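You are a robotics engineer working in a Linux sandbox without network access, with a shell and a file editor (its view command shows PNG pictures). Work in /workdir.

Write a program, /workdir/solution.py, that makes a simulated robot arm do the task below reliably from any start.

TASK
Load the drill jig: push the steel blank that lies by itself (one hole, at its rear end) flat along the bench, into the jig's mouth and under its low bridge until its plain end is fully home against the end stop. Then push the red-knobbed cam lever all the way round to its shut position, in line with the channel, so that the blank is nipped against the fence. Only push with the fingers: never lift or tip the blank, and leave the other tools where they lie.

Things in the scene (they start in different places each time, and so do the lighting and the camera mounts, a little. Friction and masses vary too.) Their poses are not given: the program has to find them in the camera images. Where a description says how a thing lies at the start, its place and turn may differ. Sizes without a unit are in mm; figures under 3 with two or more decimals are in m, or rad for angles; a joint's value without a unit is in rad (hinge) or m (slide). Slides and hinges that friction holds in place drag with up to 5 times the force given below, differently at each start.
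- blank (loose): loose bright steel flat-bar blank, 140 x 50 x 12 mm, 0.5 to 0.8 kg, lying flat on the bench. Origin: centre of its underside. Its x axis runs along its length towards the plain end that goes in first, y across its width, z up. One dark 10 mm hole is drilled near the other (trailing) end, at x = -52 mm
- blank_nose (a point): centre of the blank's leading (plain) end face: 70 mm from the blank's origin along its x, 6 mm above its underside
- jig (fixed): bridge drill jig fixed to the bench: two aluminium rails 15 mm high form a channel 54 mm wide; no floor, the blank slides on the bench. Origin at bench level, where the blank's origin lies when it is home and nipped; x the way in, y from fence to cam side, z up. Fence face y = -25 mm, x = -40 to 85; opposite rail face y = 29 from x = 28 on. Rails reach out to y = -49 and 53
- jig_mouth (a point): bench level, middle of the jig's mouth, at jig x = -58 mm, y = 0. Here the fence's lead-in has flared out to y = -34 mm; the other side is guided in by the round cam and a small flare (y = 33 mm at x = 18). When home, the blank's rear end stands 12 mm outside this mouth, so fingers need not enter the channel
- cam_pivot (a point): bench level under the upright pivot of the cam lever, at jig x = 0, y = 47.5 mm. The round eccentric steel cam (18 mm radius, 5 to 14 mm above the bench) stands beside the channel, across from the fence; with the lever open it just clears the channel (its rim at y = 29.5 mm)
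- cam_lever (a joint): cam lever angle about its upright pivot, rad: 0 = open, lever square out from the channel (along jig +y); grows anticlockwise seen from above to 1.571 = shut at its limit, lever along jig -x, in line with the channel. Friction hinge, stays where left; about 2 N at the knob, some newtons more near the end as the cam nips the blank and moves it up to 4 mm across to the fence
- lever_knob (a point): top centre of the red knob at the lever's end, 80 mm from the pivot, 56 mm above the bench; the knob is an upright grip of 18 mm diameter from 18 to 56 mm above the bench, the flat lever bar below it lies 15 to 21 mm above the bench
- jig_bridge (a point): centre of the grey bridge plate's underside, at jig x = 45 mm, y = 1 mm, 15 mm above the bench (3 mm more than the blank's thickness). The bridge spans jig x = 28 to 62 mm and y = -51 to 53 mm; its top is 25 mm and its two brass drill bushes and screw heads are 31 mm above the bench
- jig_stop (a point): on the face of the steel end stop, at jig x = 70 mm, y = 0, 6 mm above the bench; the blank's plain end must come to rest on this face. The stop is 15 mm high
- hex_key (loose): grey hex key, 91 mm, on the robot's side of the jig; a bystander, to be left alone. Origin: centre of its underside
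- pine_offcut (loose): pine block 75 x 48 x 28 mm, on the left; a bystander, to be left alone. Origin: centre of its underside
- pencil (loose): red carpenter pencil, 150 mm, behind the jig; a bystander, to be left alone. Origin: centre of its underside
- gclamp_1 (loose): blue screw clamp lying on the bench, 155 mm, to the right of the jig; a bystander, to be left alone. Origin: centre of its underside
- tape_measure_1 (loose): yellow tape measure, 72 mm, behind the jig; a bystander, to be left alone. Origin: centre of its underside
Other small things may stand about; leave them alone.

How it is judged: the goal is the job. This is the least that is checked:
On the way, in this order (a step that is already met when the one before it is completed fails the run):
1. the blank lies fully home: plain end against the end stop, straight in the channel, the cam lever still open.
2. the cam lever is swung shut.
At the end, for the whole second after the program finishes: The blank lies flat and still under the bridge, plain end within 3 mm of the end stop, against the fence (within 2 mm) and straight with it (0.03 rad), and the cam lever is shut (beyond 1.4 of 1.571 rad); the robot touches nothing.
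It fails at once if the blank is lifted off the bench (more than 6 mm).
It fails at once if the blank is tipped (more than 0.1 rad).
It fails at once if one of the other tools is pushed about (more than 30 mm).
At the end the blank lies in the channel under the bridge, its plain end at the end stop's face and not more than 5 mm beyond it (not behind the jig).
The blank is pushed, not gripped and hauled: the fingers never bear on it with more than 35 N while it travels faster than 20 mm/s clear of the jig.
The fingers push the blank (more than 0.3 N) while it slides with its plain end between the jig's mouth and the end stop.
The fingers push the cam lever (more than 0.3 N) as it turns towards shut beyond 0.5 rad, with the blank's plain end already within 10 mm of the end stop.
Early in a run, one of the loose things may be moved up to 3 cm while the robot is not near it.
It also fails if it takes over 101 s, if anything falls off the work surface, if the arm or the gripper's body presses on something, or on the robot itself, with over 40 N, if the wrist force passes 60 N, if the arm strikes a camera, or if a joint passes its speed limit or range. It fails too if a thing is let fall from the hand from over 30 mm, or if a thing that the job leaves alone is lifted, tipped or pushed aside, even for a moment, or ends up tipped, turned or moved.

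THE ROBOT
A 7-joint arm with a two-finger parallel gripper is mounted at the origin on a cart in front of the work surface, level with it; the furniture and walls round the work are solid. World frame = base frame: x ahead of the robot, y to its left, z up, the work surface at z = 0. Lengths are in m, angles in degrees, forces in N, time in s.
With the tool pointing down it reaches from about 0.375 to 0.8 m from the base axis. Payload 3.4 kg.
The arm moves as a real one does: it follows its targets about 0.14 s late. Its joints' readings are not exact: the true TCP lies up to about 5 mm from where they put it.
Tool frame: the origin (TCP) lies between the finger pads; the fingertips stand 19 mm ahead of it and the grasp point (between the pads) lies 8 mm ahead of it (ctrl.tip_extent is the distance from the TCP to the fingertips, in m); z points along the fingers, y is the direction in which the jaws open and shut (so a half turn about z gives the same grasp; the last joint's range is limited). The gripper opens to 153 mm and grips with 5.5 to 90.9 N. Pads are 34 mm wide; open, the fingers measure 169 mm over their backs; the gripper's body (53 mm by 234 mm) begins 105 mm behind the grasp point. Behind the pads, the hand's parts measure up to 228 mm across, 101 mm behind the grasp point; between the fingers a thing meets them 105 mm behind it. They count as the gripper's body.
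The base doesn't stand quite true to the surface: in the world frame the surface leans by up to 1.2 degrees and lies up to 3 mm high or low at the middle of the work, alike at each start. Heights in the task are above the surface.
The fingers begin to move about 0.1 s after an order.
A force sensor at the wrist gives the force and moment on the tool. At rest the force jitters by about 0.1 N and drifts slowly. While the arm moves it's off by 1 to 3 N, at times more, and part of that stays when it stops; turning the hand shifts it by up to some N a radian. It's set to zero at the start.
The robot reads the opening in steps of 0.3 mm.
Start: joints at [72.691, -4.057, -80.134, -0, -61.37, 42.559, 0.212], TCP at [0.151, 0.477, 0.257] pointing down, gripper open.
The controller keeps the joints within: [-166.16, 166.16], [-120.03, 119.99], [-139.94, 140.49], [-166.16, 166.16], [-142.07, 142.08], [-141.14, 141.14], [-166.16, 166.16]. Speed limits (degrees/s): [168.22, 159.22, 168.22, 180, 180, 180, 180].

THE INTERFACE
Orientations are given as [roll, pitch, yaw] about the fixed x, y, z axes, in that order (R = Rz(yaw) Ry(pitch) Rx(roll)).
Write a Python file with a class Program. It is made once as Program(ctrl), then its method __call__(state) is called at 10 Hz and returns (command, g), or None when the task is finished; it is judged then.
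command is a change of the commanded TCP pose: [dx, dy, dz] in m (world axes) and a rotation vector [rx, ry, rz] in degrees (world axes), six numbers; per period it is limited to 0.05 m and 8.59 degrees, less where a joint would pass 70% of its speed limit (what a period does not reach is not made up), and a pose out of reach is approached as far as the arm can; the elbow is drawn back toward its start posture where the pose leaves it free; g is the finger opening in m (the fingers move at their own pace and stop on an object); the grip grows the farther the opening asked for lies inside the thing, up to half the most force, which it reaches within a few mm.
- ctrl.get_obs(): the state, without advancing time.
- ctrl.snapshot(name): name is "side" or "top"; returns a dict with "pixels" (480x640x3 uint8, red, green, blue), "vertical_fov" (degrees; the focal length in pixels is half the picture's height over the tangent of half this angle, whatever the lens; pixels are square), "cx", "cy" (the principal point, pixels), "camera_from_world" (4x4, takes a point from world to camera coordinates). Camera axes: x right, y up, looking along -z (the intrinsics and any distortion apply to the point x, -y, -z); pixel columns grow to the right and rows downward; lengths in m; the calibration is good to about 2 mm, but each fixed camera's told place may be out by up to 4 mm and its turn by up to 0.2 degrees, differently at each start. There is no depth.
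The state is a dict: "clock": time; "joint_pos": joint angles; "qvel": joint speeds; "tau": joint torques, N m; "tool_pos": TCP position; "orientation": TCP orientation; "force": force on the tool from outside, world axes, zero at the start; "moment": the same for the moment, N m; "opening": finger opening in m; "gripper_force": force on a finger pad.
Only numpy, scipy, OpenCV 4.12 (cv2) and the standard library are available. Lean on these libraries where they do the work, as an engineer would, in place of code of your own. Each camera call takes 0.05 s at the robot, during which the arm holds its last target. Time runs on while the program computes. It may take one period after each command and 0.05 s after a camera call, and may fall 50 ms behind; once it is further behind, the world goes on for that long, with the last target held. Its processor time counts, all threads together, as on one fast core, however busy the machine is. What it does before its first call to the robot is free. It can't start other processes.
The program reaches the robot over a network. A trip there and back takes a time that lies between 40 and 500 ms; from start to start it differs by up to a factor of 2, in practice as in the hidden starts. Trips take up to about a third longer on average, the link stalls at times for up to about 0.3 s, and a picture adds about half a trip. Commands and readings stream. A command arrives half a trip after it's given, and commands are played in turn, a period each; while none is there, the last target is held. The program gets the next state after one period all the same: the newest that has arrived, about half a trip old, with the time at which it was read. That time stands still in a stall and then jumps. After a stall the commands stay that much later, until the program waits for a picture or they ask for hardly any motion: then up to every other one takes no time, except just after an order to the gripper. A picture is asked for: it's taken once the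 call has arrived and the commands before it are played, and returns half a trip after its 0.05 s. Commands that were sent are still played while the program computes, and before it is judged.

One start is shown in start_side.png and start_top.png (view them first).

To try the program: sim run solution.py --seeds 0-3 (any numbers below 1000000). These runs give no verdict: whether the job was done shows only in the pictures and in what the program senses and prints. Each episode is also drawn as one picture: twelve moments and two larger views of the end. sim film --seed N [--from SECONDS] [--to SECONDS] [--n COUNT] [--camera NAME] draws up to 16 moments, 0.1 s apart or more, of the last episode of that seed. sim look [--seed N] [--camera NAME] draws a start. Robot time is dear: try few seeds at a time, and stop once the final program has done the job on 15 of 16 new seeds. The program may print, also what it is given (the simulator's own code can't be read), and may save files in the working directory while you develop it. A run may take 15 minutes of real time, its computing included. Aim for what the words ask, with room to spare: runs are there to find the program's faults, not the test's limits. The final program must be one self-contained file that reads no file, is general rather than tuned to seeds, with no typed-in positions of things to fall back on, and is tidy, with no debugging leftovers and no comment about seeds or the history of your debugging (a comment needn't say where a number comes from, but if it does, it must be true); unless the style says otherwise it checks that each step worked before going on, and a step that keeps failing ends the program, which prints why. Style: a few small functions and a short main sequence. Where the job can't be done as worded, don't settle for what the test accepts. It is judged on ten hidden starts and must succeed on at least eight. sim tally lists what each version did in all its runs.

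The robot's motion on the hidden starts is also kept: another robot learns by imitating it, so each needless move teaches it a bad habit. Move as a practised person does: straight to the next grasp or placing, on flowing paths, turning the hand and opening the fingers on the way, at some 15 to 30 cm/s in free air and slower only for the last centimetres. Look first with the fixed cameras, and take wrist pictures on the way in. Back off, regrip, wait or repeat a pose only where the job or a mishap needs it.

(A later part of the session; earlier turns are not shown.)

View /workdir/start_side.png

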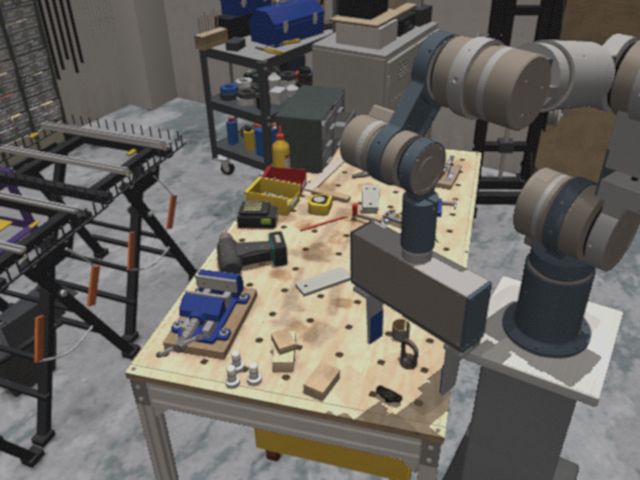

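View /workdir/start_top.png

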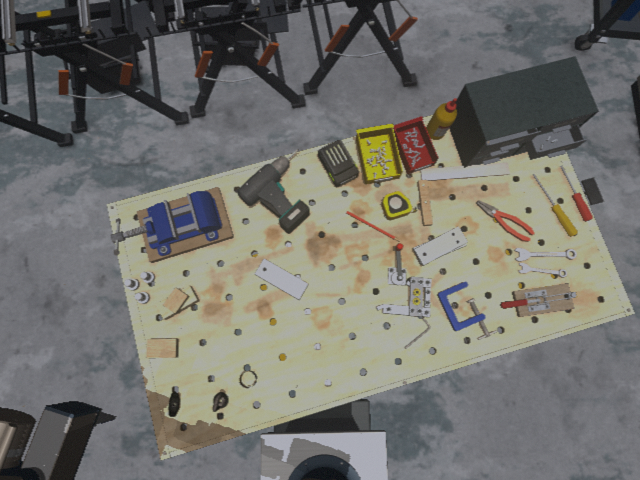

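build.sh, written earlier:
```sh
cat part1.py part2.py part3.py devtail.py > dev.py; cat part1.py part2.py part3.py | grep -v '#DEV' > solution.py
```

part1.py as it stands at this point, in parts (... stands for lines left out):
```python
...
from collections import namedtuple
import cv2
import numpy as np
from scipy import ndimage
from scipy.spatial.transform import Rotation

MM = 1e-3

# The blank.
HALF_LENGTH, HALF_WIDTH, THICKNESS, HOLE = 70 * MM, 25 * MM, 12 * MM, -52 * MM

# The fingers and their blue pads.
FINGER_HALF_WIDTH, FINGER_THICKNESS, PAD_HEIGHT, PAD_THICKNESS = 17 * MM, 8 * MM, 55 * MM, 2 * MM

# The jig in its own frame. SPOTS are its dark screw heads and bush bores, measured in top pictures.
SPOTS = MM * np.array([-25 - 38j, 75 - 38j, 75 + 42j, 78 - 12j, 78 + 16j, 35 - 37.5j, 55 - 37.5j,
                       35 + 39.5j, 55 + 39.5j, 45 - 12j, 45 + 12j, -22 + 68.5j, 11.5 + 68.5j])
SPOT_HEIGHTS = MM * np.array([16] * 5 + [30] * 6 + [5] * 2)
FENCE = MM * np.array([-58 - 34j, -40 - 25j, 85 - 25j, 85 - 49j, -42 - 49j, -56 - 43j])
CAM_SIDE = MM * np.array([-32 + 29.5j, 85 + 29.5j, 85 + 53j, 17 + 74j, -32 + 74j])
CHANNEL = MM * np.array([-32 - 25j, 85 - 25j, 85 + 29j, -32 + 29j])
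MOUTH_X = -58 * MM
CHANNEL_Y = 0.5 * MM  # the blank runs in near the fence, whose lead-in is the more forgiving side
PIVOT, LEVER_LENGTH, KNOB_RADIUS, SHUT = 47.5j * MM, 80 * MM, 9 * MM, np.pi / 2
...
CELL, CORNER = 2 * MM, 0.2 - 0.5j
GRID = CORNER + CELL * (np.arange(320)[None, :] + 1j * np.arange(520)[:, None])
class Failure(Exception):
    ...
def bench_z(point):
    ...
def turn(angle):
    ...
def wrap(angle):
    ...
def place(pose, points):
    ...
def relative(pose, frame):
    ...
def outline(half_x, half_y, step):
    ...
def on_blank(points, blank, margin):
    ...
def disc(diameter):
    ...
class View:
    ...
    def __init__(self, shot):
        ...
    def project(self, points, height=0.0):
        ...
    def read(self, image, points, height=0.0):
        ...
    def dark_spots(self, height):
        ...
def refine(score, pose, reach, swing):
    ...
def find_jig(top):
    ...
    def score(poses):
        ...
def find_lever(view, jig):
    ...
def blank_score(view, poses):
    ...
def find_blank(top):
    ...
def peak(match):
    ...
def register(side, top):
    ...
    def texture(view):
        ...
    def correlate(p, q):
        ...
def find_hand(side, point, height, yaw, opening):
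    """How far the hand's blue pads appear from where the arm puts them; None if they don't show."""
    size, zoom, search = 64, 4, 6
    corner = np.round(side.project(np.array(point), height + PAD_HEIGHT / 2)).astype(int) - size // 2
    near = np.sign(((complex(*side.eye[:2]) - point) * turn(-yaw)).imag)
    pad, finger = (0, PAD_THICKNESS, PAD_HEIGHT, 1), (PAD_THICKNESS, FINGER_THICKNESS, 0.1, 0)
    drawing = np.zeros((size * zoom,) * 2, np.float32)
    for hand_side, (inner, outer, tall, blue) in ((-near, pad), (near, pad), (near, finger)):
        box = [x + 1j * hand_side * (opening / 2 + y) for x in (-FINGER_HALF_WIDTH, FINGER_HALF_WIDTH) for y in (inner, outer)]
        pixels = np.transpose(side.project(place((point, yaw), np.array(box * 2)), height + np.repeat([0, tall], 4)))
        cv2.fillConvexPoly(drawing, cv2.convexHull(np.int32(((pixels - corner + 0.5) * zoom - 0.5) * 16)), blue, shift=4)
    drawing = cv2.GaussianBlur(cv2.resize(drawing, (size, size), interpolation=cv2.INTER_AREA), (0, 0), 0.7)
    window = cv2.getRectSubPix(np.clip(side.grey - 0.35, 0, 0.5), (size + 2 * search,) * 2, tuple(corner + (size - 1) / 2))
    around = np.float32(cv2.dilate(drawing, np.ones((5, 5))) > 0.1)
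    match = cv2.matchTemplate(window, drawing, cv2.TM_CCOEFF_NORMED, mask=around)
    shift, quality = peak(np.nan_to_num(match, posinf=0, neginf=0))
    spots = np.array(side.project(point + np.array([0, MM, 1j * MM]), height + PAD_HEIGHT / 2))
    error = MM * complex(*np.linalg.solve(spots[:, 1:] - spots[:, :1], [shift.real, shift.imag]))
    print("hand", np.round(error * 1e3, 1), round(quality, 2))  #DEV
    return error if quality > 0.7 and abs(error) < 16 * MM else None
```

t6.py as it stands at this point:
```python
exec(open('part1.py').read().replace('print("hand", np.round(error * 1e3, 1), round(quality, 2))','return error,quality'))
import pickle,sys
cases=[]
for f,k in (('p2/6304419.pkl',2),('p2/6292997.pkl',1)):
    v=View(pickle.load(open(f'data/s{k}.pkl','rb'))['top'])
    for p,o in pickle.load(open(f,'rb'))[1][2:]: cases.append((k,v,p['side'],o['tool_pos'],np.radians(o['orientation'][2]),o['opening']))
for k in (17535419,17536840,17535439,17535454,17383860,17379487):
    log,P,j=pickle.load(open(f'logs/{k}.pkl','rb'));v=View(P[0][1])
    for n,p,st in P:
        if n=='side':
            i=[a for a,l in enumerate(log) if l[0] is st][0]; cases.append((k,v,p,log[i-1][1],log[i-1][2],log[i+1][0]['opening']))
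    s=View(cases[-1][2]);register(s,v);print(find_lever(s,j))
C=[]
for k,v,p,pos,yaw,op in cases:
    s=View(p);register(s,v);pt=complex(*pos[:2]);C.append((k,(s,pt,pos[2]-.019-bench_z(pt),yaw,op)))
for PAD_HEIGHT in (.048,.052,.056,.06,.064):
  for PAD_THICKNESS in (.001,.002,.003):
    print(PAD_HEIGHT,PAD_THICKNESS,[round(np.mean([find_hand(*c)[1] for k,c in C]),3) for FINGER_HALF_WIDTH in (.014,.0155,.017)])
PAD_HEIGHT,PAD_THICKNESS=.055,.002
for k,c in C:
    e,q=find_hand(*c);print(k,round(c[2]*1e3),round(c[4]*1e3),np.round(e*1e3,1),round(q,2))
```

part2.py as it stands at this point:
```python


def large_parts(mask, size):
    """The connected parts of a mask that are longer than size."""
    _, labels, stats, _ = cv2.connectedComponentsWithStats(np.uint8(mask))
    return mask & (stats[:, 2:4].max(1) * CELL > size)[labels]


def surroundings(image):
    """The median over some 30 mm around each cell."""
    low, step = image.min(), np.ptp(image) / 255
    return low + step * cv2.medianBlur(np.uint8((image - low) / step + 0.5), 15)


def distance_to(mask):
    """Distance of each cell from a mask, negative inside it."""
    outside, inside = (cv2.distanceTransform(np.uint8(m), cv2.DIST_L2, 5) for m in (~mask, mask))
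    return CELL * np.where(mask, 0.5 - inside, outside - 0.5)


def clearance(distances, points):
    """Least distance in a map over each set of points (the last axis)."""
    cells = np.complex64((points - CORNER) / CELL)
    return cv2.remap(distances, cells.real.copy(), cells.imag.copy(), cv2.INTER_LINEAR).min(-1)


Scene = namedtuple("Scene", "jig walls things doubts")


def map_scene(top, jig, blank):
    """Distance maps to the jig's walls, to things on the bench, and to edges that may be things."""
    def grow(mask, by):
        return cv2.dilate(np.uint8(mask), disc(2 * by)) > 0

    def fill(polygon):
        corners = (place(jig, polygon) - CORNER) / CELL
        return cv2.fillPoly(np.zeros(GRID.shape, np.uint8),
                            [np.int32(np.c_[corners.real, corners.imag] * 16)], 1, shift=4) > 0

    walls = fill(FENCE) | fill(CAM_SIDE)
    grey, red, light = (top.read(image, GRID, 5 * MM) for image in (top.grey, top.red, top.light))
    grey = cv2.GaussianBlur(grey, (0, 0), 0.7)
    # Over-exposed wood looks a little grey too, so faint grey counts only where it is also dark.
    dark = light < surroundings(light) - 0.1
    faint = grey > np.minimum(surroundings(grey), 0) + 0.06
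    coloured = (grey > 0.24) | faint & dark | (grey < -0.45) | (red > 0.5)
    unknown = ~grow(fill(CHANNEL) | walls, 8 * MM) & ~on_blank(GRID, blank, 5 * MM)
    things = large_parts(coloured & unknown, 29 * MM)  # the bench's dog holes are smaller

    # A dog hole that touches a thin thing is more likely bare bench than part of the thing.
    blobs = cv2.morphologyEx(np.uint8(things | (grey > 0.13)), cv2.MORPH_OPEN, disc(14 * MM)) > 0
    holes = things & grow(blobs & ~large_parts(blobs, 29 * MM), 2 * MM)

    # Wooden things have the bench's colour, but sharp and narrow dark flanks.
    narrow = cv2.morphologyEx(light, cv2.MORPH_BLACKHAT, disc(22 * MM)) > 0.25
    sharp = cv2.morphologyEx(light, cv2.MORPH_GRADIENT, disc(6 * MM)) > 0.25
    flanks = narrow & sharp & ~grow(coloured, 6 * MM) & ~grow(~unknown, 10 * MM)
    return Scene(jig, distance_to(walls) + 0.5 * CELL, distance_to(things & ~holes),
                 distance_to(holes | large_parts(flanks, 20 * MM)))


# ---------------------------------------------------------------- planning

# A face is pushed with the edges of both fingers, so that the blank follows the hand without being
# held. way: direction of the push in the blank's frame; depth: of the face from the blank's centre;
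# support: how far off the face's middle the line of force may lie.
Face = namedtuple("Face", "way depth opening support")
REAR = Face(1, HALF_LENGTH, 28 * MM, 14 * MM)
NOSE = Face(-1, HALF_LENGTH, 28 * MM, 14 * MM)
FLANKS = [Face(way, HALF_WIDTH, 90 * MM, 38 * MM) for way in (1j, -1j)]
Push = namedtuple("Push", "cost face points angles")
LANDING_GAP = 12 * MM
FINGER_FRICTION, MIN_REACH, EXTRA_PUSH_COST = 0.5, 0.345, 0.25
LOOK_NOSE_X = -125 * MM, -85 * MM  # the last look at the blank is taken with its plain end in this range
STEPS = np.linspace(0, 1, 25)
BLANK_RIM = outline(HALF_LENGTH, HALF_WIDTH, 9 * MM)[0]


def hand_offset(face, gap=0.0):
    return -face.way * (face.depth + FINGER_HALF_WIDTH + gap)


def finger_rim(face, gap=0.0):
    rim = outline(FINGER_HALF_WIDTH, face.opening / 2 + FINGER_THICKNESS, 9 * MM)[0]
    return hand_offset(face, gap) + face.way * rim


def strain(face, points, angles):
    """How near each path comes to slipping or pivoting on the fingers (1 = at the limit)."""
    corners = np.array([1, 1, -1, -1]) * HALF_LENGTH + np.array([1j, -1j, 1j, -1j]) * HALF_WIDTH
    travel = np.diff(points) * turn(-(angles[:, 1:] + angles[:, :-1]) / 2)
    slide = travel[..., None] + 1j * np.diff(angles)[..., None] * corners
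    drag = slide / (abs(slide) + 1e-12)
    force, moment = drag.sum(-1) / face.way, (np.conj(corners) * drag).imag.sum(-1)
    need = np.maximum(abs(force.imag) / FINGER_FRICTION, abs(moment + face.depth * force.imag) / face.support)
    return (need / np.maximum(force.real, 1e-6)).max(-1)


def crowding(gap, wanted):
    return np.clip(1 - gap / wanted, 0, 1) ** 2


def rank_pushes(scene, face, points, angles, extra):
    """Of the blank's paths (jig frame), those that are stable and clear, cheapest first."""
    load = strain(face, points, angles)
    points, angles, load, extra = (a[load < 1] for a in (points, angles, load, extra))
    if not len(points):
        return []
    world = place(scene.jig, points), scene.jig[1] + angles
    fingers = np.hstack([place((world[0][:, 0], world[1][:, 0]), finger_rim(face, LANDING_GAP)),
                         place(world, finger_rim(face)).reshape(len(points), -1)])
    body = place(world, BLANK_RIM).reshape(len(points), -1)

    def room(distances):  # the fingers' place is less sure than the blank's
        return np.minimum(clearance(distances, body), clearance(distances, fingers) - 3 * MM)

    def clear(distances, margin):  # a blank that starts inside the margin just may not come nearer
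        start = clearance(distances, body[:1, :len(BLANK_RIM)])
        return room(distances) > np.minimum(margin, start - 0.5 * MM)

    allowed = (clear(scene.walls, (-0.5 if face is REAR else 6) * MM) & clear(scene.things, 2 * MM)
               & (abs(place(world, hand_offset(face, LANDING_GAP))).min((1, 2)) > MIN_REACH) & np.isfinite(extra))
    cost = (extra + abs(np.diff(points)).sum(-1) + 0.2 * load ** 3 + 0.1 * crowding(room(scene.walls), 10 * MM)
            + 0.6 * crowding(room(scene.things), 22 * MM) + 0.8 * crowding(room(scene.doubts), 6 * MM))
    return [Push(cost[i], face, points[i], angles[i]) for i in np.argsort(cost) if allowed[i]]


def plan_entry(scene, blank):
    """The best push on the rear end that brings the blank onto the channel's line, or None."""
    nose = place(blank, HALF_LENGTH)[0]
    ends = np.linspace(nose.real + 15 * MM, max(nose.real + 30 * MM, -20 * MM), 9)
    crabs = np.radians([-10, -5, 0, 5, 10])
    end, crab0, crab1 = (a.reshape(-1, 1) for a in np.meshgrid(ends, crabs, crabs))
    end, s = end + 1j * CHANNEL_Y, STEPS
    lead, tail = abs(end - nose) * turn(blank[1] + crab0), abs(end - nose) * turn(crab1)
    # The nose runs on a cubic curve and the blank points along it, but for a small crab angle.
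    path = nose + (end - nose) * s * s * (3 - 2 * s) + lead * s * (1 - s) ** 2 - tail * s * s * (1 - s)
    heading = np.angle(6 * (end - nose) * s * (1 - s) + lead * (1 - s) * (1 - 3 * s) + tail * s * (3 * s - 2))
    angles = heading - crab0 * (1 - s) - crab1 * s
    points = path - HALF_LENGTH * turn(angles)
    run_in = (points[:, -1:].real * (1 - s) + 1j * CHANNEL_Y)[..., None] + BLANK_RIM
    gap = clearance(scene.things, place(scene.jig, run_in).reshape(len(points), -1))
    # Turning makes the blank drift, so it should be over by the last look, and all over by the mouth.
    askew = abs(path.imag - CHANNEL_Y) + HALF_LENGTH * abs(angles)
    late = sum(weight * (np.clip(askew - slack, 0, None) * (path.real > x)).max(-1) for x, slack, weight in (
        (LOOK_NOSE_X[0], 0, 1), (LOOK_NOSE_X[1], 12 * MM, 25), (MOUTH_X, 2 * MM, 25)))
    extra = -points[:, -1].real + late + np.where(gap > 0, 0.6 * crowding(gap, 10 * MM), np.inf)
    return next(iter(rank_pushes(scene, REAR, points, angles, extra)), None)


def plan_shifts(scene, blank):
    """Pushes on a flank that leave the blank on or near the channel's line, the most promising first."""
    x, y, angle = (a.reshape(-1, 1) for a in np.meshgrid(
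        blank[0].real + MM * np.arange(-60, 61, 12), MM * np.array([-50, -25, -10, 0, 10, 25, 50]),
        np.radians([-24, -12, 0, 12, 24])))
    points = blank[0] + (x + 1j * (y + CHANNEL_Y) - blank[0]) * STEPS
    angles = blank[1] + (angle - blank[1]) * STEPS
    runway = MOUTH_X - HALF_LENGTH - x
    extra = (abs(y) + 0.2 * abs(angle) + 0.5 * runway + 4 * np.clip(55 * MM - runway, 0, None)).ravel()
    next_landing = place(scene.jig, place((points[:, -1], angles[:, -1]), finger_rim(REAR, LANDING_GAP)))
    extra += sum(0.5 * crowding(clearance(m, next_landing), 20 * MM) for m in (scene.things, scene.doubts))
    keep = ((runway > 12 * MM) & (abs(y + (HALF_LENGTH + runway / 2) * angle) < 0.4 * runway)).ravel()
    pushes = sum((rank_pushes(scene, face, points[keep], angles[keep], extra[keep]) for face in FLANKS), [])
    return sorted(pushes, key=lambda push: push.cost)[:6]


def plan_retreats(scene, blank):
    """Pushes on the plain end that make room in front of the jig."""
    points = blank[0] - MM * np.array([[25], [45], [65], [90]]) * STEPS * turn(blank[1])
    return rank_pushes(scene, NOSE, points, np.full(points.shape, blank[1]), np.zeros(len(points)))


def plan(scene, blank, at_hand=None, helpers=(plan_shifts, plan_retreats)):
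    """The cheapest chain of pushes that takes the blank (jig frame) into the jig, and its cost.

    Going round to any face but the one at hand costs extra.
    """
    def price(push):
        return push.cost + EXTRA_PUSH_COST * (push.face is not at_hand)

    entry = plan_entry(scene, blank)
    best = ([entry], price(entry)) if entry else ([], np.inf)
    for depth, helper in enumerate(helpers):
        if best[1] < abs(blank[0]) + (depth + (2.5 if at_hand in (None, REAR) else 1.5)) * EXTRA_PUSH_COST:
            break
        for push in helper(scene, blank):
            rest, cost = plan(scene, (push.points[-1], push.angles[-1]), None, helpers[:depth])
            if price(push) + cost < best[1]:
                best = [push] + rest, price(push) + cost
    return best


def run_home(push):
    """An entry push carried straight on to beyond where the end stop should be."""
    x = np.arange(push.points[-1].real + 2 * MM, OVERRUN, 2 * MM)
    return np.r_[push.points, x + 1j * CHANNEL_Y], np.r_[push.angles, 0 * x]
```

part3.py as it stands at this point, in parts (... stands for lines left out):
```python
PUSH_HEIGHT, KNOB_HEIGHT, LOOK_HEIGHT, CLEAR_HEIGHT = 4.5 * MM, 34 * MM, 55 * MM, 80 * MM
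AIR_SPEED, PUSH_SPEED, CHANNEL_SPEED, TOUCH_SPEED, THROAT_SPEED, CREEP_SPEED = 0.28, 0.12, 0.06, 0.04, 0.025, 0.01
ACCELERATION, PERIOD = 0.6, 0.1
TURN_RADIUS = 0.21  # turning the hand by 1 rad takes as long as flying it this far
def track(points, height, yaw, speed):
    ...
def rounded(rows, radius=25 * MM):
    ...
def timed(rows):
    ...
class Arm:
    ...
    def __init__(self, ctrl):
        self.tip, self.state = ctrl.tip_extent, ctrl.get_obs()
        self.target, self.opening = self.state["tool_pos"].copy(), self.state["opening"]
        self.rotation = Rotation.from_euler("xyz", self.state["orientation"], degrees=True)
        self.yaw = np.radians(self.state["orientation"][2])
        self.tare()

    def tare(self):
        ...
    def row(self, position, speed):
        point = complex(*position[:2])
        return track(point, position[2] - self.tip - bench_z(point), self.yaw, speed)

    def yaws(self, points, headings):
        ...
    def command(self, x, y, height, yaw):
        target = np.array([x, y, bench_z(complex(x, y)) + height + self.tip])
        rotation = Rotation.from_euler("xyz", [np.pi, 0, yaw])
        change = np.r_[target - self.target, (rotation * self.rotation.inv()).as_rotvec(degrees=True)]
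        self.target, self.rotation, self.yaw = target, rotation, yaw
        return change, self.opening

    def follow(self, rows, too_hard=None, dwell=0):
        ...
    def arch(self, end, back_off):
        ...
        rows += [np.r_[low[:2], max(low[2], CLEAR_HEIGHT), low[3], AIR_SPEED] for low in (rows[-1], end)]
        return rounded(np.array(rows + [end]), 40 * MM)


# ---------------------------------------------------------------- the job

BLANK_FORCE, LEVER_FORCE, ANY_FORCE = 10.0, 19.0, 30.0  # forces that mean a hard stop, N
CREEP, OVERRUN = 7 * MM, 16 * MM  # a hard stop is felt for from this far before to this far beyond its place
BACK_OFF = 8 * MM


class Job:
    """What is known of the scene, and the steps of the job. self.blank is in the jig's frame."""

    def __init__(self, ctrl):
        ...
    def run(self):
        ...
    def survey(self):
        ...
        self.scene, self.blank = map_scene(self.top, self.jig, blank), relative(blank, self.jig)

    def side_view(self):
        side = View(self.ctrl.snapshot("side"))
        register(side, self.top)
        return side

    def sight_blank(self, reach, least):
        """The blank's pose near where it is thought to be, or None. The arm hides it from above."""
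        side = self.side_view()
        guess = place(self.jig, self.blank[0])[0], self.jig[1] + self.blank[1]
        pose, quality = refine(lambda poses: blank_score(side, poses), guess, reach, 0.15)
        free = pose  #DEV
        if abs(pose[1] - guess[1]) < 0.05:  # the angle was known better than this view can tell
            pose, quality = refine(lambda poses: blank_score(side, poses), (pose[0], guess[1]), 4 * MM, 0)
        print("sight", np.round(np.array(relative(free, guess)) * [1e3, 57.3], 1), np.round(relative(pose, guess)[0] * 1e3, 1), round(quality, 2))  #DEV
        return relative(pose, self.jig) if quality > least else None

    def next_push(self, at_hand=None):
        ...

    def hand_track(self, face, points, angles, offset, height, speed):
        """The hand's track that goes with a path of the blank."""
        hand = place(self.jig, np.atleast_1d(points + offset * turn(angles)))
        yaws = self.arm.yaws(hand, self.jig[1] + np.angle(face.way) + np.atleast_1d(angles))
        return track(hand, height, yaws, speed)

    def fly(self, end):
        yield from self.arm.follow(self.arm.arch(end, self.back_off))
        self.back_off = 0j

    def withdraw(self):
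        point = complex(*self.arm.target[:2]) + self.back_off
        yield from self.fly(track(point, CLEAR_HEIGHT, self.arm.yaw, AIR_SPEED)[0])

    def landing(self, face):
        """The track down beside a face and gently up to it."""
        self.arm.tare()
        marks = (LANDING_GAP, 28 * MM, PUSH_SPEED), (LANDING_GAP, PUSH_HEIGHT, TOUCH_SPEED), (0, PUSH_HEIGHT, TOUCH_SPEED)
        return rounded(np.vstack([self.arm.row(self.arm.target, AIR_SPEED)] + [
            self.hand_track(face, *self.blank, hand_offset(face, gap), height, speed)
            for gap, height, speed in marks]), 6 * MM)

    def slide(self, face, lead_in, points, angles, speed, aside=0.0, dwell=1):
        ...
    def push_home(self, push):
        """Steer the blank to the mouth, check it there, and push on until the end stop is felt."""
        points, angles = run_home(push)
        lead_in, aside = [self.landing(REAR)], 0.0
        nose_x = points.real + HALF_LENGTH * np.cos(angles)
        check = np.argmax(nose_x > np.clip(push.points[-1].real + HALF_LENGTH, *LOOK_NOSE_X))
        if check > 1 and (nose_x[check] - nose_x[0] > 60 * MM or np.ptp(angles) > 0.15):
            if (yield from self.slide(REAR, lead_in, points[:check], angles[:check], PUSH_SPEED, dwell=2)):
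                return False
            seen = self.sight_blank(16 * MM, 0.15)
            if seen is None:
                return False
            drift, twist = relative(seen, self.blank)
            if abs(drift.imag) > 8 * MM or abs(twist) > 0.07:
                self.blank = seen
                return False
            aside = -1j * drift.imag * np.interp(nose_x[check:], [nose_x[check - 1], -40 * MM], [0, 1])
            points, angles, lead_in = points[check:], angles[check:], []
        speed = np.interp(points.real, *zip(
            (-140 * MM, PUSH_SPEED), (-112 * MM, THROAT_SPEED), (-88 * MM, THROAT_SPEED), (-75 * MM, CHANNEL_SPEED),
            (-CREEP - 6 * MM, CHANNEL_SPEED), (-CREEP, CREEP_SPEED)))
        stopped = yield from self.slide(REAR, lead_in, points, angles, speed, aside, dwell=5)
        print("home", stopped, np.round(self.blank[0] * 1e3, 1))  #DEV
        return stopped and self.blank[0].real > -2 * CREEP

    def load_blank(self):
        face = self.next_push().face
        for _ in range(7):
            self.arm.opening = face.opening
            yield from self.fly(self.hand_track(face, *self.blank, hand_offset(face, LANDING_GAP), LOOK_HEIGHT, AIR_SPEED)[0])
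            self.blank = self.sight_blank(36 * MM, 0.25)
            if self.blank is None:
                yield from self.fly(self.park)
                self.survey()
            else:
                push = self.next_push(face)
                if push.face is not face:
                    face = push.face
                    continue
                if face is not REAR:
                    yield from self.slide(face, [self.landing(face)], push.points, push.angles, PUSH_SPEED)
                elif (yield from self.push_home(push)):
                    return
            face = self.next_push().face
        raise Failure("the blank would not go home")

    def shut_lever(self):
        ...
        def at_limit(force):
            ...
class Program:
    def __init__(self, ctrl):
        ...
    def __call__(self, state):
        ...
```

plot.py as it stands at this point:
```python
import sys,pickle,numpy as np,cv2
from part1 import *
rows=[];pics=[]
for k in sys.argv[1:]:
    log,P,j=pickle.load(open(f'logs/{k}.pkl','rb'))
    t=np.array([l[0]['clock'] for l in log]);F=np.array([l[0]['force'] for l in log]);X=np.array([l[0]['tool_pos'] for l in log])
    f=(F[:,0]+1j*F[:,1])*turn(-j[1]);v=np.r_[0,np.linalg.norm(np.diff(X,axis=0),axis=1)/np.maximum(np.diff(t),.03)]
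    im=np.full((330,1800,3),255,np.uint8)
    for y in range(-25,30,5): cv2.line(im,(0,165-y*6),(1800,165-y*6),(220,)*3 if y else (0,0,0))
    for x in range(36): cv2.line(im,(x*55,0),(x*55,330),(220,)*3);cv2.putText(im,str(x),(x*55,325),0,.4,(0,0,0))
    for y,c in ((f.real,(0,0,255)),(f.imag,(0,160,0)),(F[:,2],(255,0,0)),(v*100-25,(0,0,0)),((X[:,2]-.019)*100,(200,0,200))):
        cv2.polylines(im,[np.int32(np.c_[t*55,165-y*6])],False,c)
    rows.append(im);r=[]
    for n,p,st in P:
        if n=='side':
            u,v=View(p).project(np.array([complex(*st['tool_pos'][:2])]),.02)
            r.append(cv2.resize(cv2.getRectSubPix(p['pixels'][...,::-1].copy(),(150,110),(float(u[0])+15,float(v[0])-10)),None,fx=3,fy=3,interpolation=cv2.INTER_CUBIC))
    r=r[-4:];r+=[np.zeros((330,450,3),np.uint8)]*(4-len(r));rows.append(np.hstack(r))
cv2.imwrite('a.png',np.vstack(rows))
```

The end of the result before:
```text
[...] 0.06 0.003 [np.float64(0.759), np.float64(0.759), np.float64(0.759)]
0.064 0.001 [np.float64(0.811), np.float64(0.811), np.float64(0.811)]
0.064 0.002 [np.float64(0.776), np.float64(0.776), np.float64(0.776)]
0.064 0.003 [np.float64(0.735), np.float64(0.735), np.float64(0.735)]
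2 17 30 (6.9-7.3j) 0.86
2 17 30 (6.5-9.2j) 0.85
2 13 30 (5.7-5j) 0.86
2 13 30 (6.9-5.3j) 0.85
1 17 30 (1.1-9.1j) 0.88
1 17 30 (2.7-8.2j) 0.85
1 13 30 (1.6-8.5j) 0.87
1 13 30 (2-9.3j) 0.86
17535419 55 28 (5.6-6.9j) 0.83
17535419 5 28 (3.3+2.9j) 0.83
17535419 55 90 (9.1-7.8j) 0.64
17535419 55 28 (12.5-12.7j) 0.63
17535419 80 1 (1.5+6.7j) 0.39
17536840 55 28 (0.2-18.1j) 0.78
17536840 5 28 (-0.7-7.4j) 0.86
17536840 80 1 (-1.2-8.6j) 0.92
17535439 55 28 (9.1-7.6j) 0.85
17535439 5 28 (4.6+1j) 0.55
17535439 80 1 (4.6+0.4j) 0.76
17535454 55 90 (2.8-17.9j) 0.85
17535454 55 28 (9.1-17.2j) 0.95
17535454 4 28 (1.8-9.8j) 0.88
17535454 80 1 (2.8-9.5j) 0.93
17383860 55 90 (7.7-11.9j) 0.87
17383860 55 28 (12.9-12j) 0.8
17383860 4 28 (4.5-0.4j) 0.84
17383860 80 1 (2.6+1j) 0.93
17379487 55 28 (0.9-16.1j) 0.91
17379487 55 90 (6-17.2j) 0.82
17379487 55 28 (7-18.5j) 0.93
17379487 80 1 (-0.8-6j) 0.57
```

```bash
cd /workdir; python3 - <<'E'
s=open('part1.py').read()
s=s.replace("""# The fingers and their blue pads.
FINGER_HALF_WIDTH, FINGER_THICKNESS, PAD_HEIGHT, PAD_THICKNESS = 17 * MM, 8 * MM, 55 * MM, 2 * MM
""","""# The fingers, and their blue pads as they show in side pictures (heights above the fingertips).
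FINGER_HALF_WIDTH, FINGER_THICKNESS = 17 * MM, 8 * MM
PAD_HALF_WIDTH, PAD_THICKNESS, PAD_HEIGHTS = 15 * MM, 1 * MM, (3 * MM, 58 * MM)
""")
s=s.replace("    corner = np.round(side.project(np.array(point), height + PAD_HEIGHT / 2))","    middle = height + np.mean(PAD_HEIGHTS)\n    corner = np.round(side.project(np.array(point), middle))")
s=s.replace("height + PAD_HEIGHT / 2","middle").replace("(0, PAD_THICKNESS, PAD_HEIGHT, 1), (PAD_THICKNESS, FINGER_THICKNESS, 0.1, 0)","(0, PAD_THICKNESS, PAD_HEIGHTS, 1), (PAD_THICKNESS, FINGER_THICKNESS, (0, 0.1), 0)")
s=s.replace("outer, tall, blue","outer, span, blue").replace("np.repeat([0, tall], 4)","np.repeat(span, 4)").replace("for x in (-FINGER_HALF_WIDTH, FINGER_HALF_WIDTH)","for x in (-PAD_HALF_WIDTH, PAD_HALF_WIDTH)")
s=s.replace("(0, 0), 0.7)\n    window","(0, 0), BL)\n    window")
open('part1.py','w').write(s)
s=open('t6.py').read()
a=s.index("for PAD_HEIGHT in")
s=s[:a]+'''for BL in (.7,1.):
 for PAD_THICKNESS in (0,.0005,.001,.002):
  for PAD_HALF_WIDTH in (.013,.015,.017):
    q=[find_hand(*c)[1] for k,c in C];print(BL,PAD_THICKNESS,PAD_HALF_WIDTH,round(np.mean(q),3),np.round(np.sort(q)[:4],2))
PAD_HALF_WIDTH,PAD_THICKNESS,BL=.015,.0005,1.
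for k,c in C:
    e,q=find_hand(*c);print(k,round(c[2]*1e3),round(c[4]*1e3),np.round(e*1e3,1),round(q,2))
'''
open('t6.py','w').write(s)
E
python3 t6.py
```

```text
1.5950000000000017
1.6050000000000015
1.6200000000000017
1.6150000000000018
1.5900000000000016
1.5600000000000016
0.7 0 0.013 0.901 [0.51 0.52 0.71 0.71]
0.7 0 0.015 0.884 [0.52 0.63 0.67 0.68]
0.7 0 0.017 0.848 [0.52 0.57 0.63 0.64]
0.7 0.0005 0.013 0.906 [0.5  0.58 0.69 0.73]
0.7 0.0005 0.015 0.886 [0.51 0.66 0.68 0.69]
0.7 0.0005 0.017 0.85 [0.49 0.61 0.63 0.64]
0.7 0.001 0.013 0.898 [0.46 0.56 0.67 0.73]
0.7 0.001 0.015 0.876 [0.46 0.64 0.64 0.69]
0.7 0.001 0.017 0.839 [0.45 0.56 0.6  0.64]
0.7 0.002 0.013 0.873 [0.38 0.57 0.62 0.69]
0.7 0.002 0.015 0.846 [0.38 0.58 0.59 0.66]
0.7 0.002 0.017 0.812 [0.38 0.55 0.57 0.63]
1.0 0 0.013 0.879 [0.43 0.48 0.69 0.73]
1.0 0 0.015 0.867 [0.43 0.55 0.67 0.7 ]
1.0 0 0.017 0.838 [0.44 0.51 0.64 0.66]
1.0 0.0005 0.013 0.879 [0.42 0.52 0.68 0.72]
1.0 0.0005 0.015 0.864 [0.42 0.57 0.65 0.7 ]
1.0 0.0005 0.017 0.835 [0.41 0.53 0.63 0.65]
1.0 0.001 0.013 0.876 [0.39 0.51 0.67 0.72]
1.0 0.001 0.015 0.859 [0.39 0.54 0.64 0.69]
1.0 0.001 0.017 0.829 [0.38 0.51 0.62 0.65]
1.0 0.002 0.013 0.861 [0.35 0.52 0.63 0.69]
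1.0 0.002 0.015 0.839 [0.35 0.52 0.6  0.66]
1.0 0.002 0.017 0.81 [0.34 0.51 0.58 0.64]
2 17 30 (6.1-4.2j) 0.94
2 17 30 (5.4-6.1j) 0.95
2 13 30 (4.4-1.6j) 0.94
2 13 30 (6.2-1.9j) 0.92
1 17 30 (0.5-6.7j) 0.95
1 17 30 (1.1-4.8j) 0.94
1 13 30 (-0.2-4.7j) 0.94
1 13 30 (0.9-5.9j) 0.93
17535419 55 28 (4.4-1.2j) 0.84
17535419 5 28 (2.4+6.6j) 0.91
17535419 55 90 (4.9-2j) 0.7
17535419 55 28 (11.4-7.7j) 0.72
17535419 80 1 (-9.3+31.9j) 0.42
17536840 55 28 (-0.9-17j) 0.85
17536840 5 28 (-1.7-3.6j) 0.94
17536840 80 1 (-2.2-4.5j) 0.86
17535439 55 28 (7.6-4.2j) 0.93
17535439 5 28 (4.4+2.5j) 0.65
17535439 80 1 (2.2+6.5j) 0.73
17535454 55 90 (0.4-15.1j) 0.93
17535454 55 28 (8.4-13.6j) 0.96
17535454 4 28 (0.9-6.2j) 0.95
17535454 80 1 (1-4.7j) 0.89
17383860 55 90 (4.7-9.3j) 0.94
17383860 55 28 (12.4-9.7j) 0.9
17383860 4 28 (3.4+2.8j) 0.93
17383860 80 1 (1.8+4.7j) 0.87
17379487 55 28 (0.2-11.7j) 0.93
17379487 55 90 (3.3-14.3j) 0.9
17379487 55 28 (5.5-14j) 0.95
17379487 80 1 (-4.7+2.2j) 0.57
```

```bash
cd /workdir; python3 - <<'E'
s=open('part1.py').read()
s=s.replace("(0, 0), BL)","(0, 0), 0.7)").replace("= 15 * MM, 1 * MM, (3","= 13 * MM, 0.5 * MM, (3").replace("quality > 0.7 and","quality > 0.62 and")
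s=s.replace("FINGER_HALF_WIDTH, FINGER_THICKNESS = 17 * MM, 8 * MM\n","FINGER_HALF_WIDTH, FINGER_THICKNESS = 17 * MM, 8 * MM\nFINGER_EDGE = 14.5 * MM  # where the tips' edges bear on the blank, as felt against the end stop\n")
open('part1.py','w').write(s)
s=open('part2.py').read()
s=s.replace("face.depth + FINGER_HALF_WIDTH + gap","face.depth + FINGER_EDGE + gap")
s=s.replace("LANDING_GAP = 12 * MM","LANDING_GAP, SEATING = 12 * MM, 4 * MM  # beside a face before a push; straight on before steering")
s=s.replace("nose = place(blank, HALF_LENGTH)[0]","nose = place(blank, HALF_LENGTH + SEATING)[0]")
open('part2.py','w').write(s)
s=open('part3.py').read()
s=s.replace('''        self.tare()

    def tare''','''        self.error = 0j  # where the camera sees the hand, less where the joints put it
        self.tare()

    def tare''')
s=s.replace("point = complex(*position[:2])\n","point = complex(*position[:2]) + self.error\n")
s=s.replace("np.array([x, y, bench_z(complex(x, y)) + height + self.tip])","np.array([x - self.error.real, y - self.error.imag, bench_z(complex(x, y)) + height + self.tip])")
s=s.replace('''    def sight_blank(self, reach, least):''','''    def sight_hand(self, side):
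        x, y, height, yaw, _ = self.arm.row(self.arm.target, 0)[0]
        self.arm.error += find_hand(side, complex(x, y), height, yaw, self.arm.opening) or 0

    def sight_blank(self, side, reach, least):''')
s=s.replace('''from above."""
        side = self.side_view()
''','''from above."""
''')
s=s.replace("self.sight_blank(16 * MM, 0.15)","self.sight_blank(self.side_view(), 12 * MM, 0.15)")
s=s.replace("                self.blank = seen\n","                self.blank = place(self.blank, 1j * drift.imag)[0], seen[1]\n")
s=s.replace('''    def fly(self, end):
        yield from self.arm.follow(self.arm.arch(end, self.back_off))''','''    def fly(self, end, dwell=0):
        yield from self.arm.follow(self.arm.arch(end, self.back_off), dwell=dwell)''')
s=s.replace('''        point = complex(*self.arm.target[:2]) + self.back_off
''','''        point = complex(*self.arm.target[:2]) + self.arm.error + self.back_off
''')
s=s.replace('''            yield from self.fly(self.hand_track(face, *self.blank, hand_offset(face, LANDING_GAP), LOOK_HEIGHT, AIR_SPEED)[0])
            self.blank = self.sight_blank(36 * MM, 0.25)
''','''            yield from self.hover(face)
''')
s=s.replace('''            self.arm.opening = face.opening
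''','')
s=s.replace('''    def landing(''','''    def hover(self, face):
        """Fly to above a face and look again at the blank, and the first time at the hand as well."""
        self.arm.opening = face.opening
        above = self.hand_track(face, *self.blank, hand_offset(face, LANDING_GAP), LOOK_HEIGHT, AIR_SPEED)[0]
        yield from self.fly(above, dwell=0 if self.arm.error else 2)
        side = self.side_view()
        if not self.arm.error:
            self.sight_hand(side)
        self.blank = self.sight_blank(side, 36 * MM, 0.25)

    def landing(''')
s=s.replace("CREEP, OVERRUN = 7 * MM","CREEP, OVERRUN = 6 * MM")
open('part3.py','w').write(s)
E
sh build.sh; for s in 103 120 144 106; do sim run dev.py --seeds $s > o$s.txt & done; wait; cat o103.txt o120.txt o144.txt o106.txt
```

```text
seed 103: ran (20.67 s, 0.39 s of it while the program computed)
  peaks (forces smoothed over 0.04 s; joint_speed as a share of its limit): {'wrist_N': 31.04, 'joint_speed': 0.4}
  printed:
    LOG 17802285
    plan (-197+66.5j) -30.2 [(1, 0.96)]
    hand (-0.7+8.1j) 0.84
    sight [15. -8.4j  0.3+0.j ] (15-8.2j) 0.38
    plan (-188.1+51.9j) -30.2 [(1, 0.92)]
    sight [-18.+2.j  -2.+0.j] (-16.8+1.1j) 0.28
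    home True (-0.6+0.8j)
    lever True 1.575 1.595
    The blank is home and the lever is shut.
    T 16.375
    END hole off (0.7-0.2j) lever 1.585
seed 103 drawn, picture: /workdir/pics/film_22_103.png
1 run
seed 120: ran (27.72 s, 0.54 s of it while the program computed)
  peaks (forces smoothed over 0.04 s; joint_speed as a share of its limit): {'wrist_N': 29.46, 'joint_speed': 0.48}
  printed:
    LOG 17804100
    plan (-245.9+118.2j) -37.8 [(1, 0.98)]
    hand (-1.6-6.7j) 0.95
    sight [0.8-0.6j 1.2+0.j ] (0.7-0.6j) 0.49
    plan (-245.7+117.3j) -37.8 [(1, 0.97)]
    sight [-21.9+15.4j  11.  +0.j ] (-21.9+15.4j) 0.24
    plan (-155.2+33.4j) 2.8 [((-0-1j), 0.1), (1, 0.0)]
    sight [3.2+2.3j 2.7+0.j ] (2.9+2.4j) 0.39
    plan (-152.4+35.9j) 2.8 [((-0-1j), 0.1), (1, 0.0)]
    plan (-152.4+0.5j) 0.0 [(1, 0.0)]
    sight [0.8-2.7j 1.2+0.j ] (0.5-2.4j) 0.39
    plan (-151.9-1.9j) 0.0 [(1, 0.44)]
    home True (0.9+0.8j)
    Stopped: the lever's knob is not to be seen
    T 23.5167
    END hole off (0.7-0.1j) lever 1.575
seed 120 drawn, picture: /workdir/pics/film_24_120.png
1 run
seed 144: ran (28.25 s, 1.1 s of it while the program computed)
  peaks (forces smoothed over 0.04 s; joint_speed as a share of its limit): {'wrist_N': 33.65, 'joint_speed': 0.47}
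  printed:
    LOG 17803268
    plan (-274.8+85.4j) -16.1 [(1, 0.99)]
    hand (-5.7-3.4j) 0.98
    sight [8.5+23.3j 2.  +0.j ] (8.2+23.6j) 0.41
    plan (-260.4+105.8j) -16.1 [((-0-1j), 0.33), (1, 0.0)]
    sight [1.1+0.3j 0.3+0.j ] (0.9+0.5j) 0.58
    plan (-259.4+106j) -16.1 [((-0-1j), 0.34), (1, 0.0)]
    plan (-271.4+0.5j) 0.0 [(1, 0.0)]
    sight [-1.1-4.4j  0.3+0.j ] (-1.2-4.3j) 0.57
    plan (-272.6-3.8j) 0.0 [(1, 0.18)]
    sight [-3.4-0.3j  0.7+0.j ] (-3.9-0.3j) 0.3
    home True (0.4+0.7j)
    lever True 1.55 1.605
    The blank is home and the lever is shut.
    T 24.0583
    END hole off (0.3+0.2j) lever 1.575
seed 144 drawn, picture: /workdir/pics/film_23_144.png
1 run
seed 106: ran (21.47 s, 0.64 s of it while the program computed)
  peaks (forces smoothed over 0.04 s; joint_speed as a share of its limit): {'wrist_N': 32.97, 'joint_speed': 0.38}
  printed:
    LOG 17804941
    plan (-281+20.8j) 9.8 [(1, 0.98)]
    hand (-3.7-3j) 0.96
    sight [-1.2-0.3j  0.3+0.j ] (-1.1-0.1j) 0.54
    plan (-282.1+20.5j) 9.8 [(1, 0.97)]
    sight [2.8-1.6j 0.7+0.j ] (2.9-1.6j) 0.29
    home True (-0.8+0.5j)
    lever True 1.565 1.595
    The blank is home and the lever is shut.
    T 17.2917
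    END hole off (0.7+0j) lever 1.595
seed 106 drawn, picture: /workdir/pics/film_21_106.png
1 run
```

```bash
cd /workdir; cat > t7.py <<'E'
exec(open('solution.py').read())
import pickle
np.set_printoptions(precision=2,suppress=True,linewidth=200)
for k,b in ((17804100,(-.2457+.1173j,-37.8)),(17802285,(-.1881+.0519j,-30.2)),(17804941,(-.2821+.0205j,9.8)),(17536840,(-.3211-.0405j,41.8))):
    log,P,j=pickle.load(open(f'logs/{k}.pkl','rb'));v=View(P[0][1]);sc=map_scene(v,j,find_blank(v))
    p=plan_entry(sc,(b[0],np.radians(b[1])));points,angles=p.points[None],p.angles[None]
    print(k,np.degrees(angles[0,::2]))
    for f in (1,.85):
        corners = f*(np.array([1, 1, -1, -1]) * HALF_LENGTH + np.array([1j, -1j, 1j, -1j]) * HALF_WIDTH)
        travel = np.diff(points) * turn(-(angles[:, 1:] + angles[:, :-1]) / 2)
        slide = travel[..., None] + 1j * np.diff(angles)[..., None] * corners
        drag = slide / (abs(slide) + 1e-12)
        force, moment = drag.sum(-1), (np.conj(corners) * drag).imag.sum(-1)
        print(' t',(force.imag/force.real)[0,::2],'\n s',(-(moment+.07*force.imag)/force.real*1e3)[0,::2])
    s=View([p for n,p,_ in P if n=='side'][-1]);register(s,v)
    print('red',s.read(s.red,place(j,PIVOT-.08+np.arange(-4,5)*.002j),.04), v.read(v.red,GRID).max())
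E
python3 t7.py; python3 plot.py 17804100 17802285 17803268
```

View /workdir/a.png

```text
17804100 [-37.8  -34.46 -31.23 -28.09 -25.02 -21.98 -18.97 -15.95 -12.91  -9.81  -6.65  -3.38   0.  ]
 t [-0.48 -0.47 -0.46 -0.45 -0.45 -0.44 -0.44 -0.45 -0.45 -0.46 -0.46 -0.47] 
 s [13.54 13.48 13.43 13.39 13.37 13.36 13.36 13.37 13.39 13.43 13.48 13.54]
 t [-0.49 -0.48 -0.47 -0.46 -0.45 -0.45 -0.45 -0.45 -0.46 -0.46 -0.47 -0.48] 
 s [19.86 19.53 19.27 19.08 18.95 18.88 18.87 18.93 19.05 19.23 19.48 19.79]
red [0.24 0.28 0.32 0.31 0.3  0.29 0.28 0.24 0.19] 2.8340282
17802285 [-30.2  -27.86 -25.55 -23.26 -20.95 -18.63 -16.25 -13.81 -11.29  -8.66  -5.92  -3.03  -0.  ]
 t [-0.45 -0.44 -0.43 -0.42 -0.42 -0.41 -0.42 -0.42 -0.43 -0.43 -0.44 -0.45] 
 s [-1.3  -1.89 -2.48 -3.1  -3.74 -4.41 -5.12 -5.86 -6.66 -7.5  -8.4  -9.35]
 t [-0.48 -0.46 -0.45 -0.44 -0.44 -0.44 -0.44 -0.45 -0.46 -0.47 -0.48 -0.5 ] 
 s [10.22  9.38  8.65  8.03  7.51  7.08  6.73  6.47  6.28  6.16  6.11  6.12]
red [0.34 0.45 0.5  0.52 0.52 0.52 0.52 0.4  0.25] 3.1248224
17804941 [  9.8    2.11  -4.39  -9.56 -13.41 -16.   -17.37 -17.56 -16.56 -14.35 -10.86  -6.06   0.  ]
 t [ 0.48  0.44  0.38  0.3   0.21  0.11  0.   -0.1  -0.21 -0.3  -0.39 -0.46] 
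 s [10.27  8.81  7.23  5.74  4.5   3.59  2.96  2.46  1.91  1.21  0.33 -0.64]
 t [ 0.53  0.48  0.41  0.31  0.21  0.11  0.   -0.1  -0.21 -0.31 -0.41 -0.49] 
 s [-6.92 -5.81 -4.31 -2.73 -1.16  0.43  2.06  3.75  5.51  7.33  9.19 10.97]
red [0.8  0.98 1.03 1.09 1.13 1.12 1.07 0.78 0.48] 2.938129
17536840 [41.8  31.16 21.39 13.15  6.61  1.69 -1.82 -4.1  -5.31 -5.53 -4.78 -2.98 -0.  ]
 t [ 0.5   0.48  0.43  0.35  0.25  0.15  0.05 -0.04 -0.12 -0.19 -0.27 -0.36] 
 s [11.09 11.65 11.4  10.7   9.98  9.58  9.57  9.88 10.38 10.99 11.72 12.59]
 t [ 0.56  0.54  0.47  0.38  0.26  0.15  0.05 -0.04 -0.12 -0.19 -0.27 -0.37] 
 s [-7.69 -6.52 -4.02 -1.2   1.4   3.72  5.84  7.83  9.74 11.69 13.83 16.39]
red [1.   1.16 1.27 1.29 1.37 1.39 1.14 0.8  0.47] 1.213032
```

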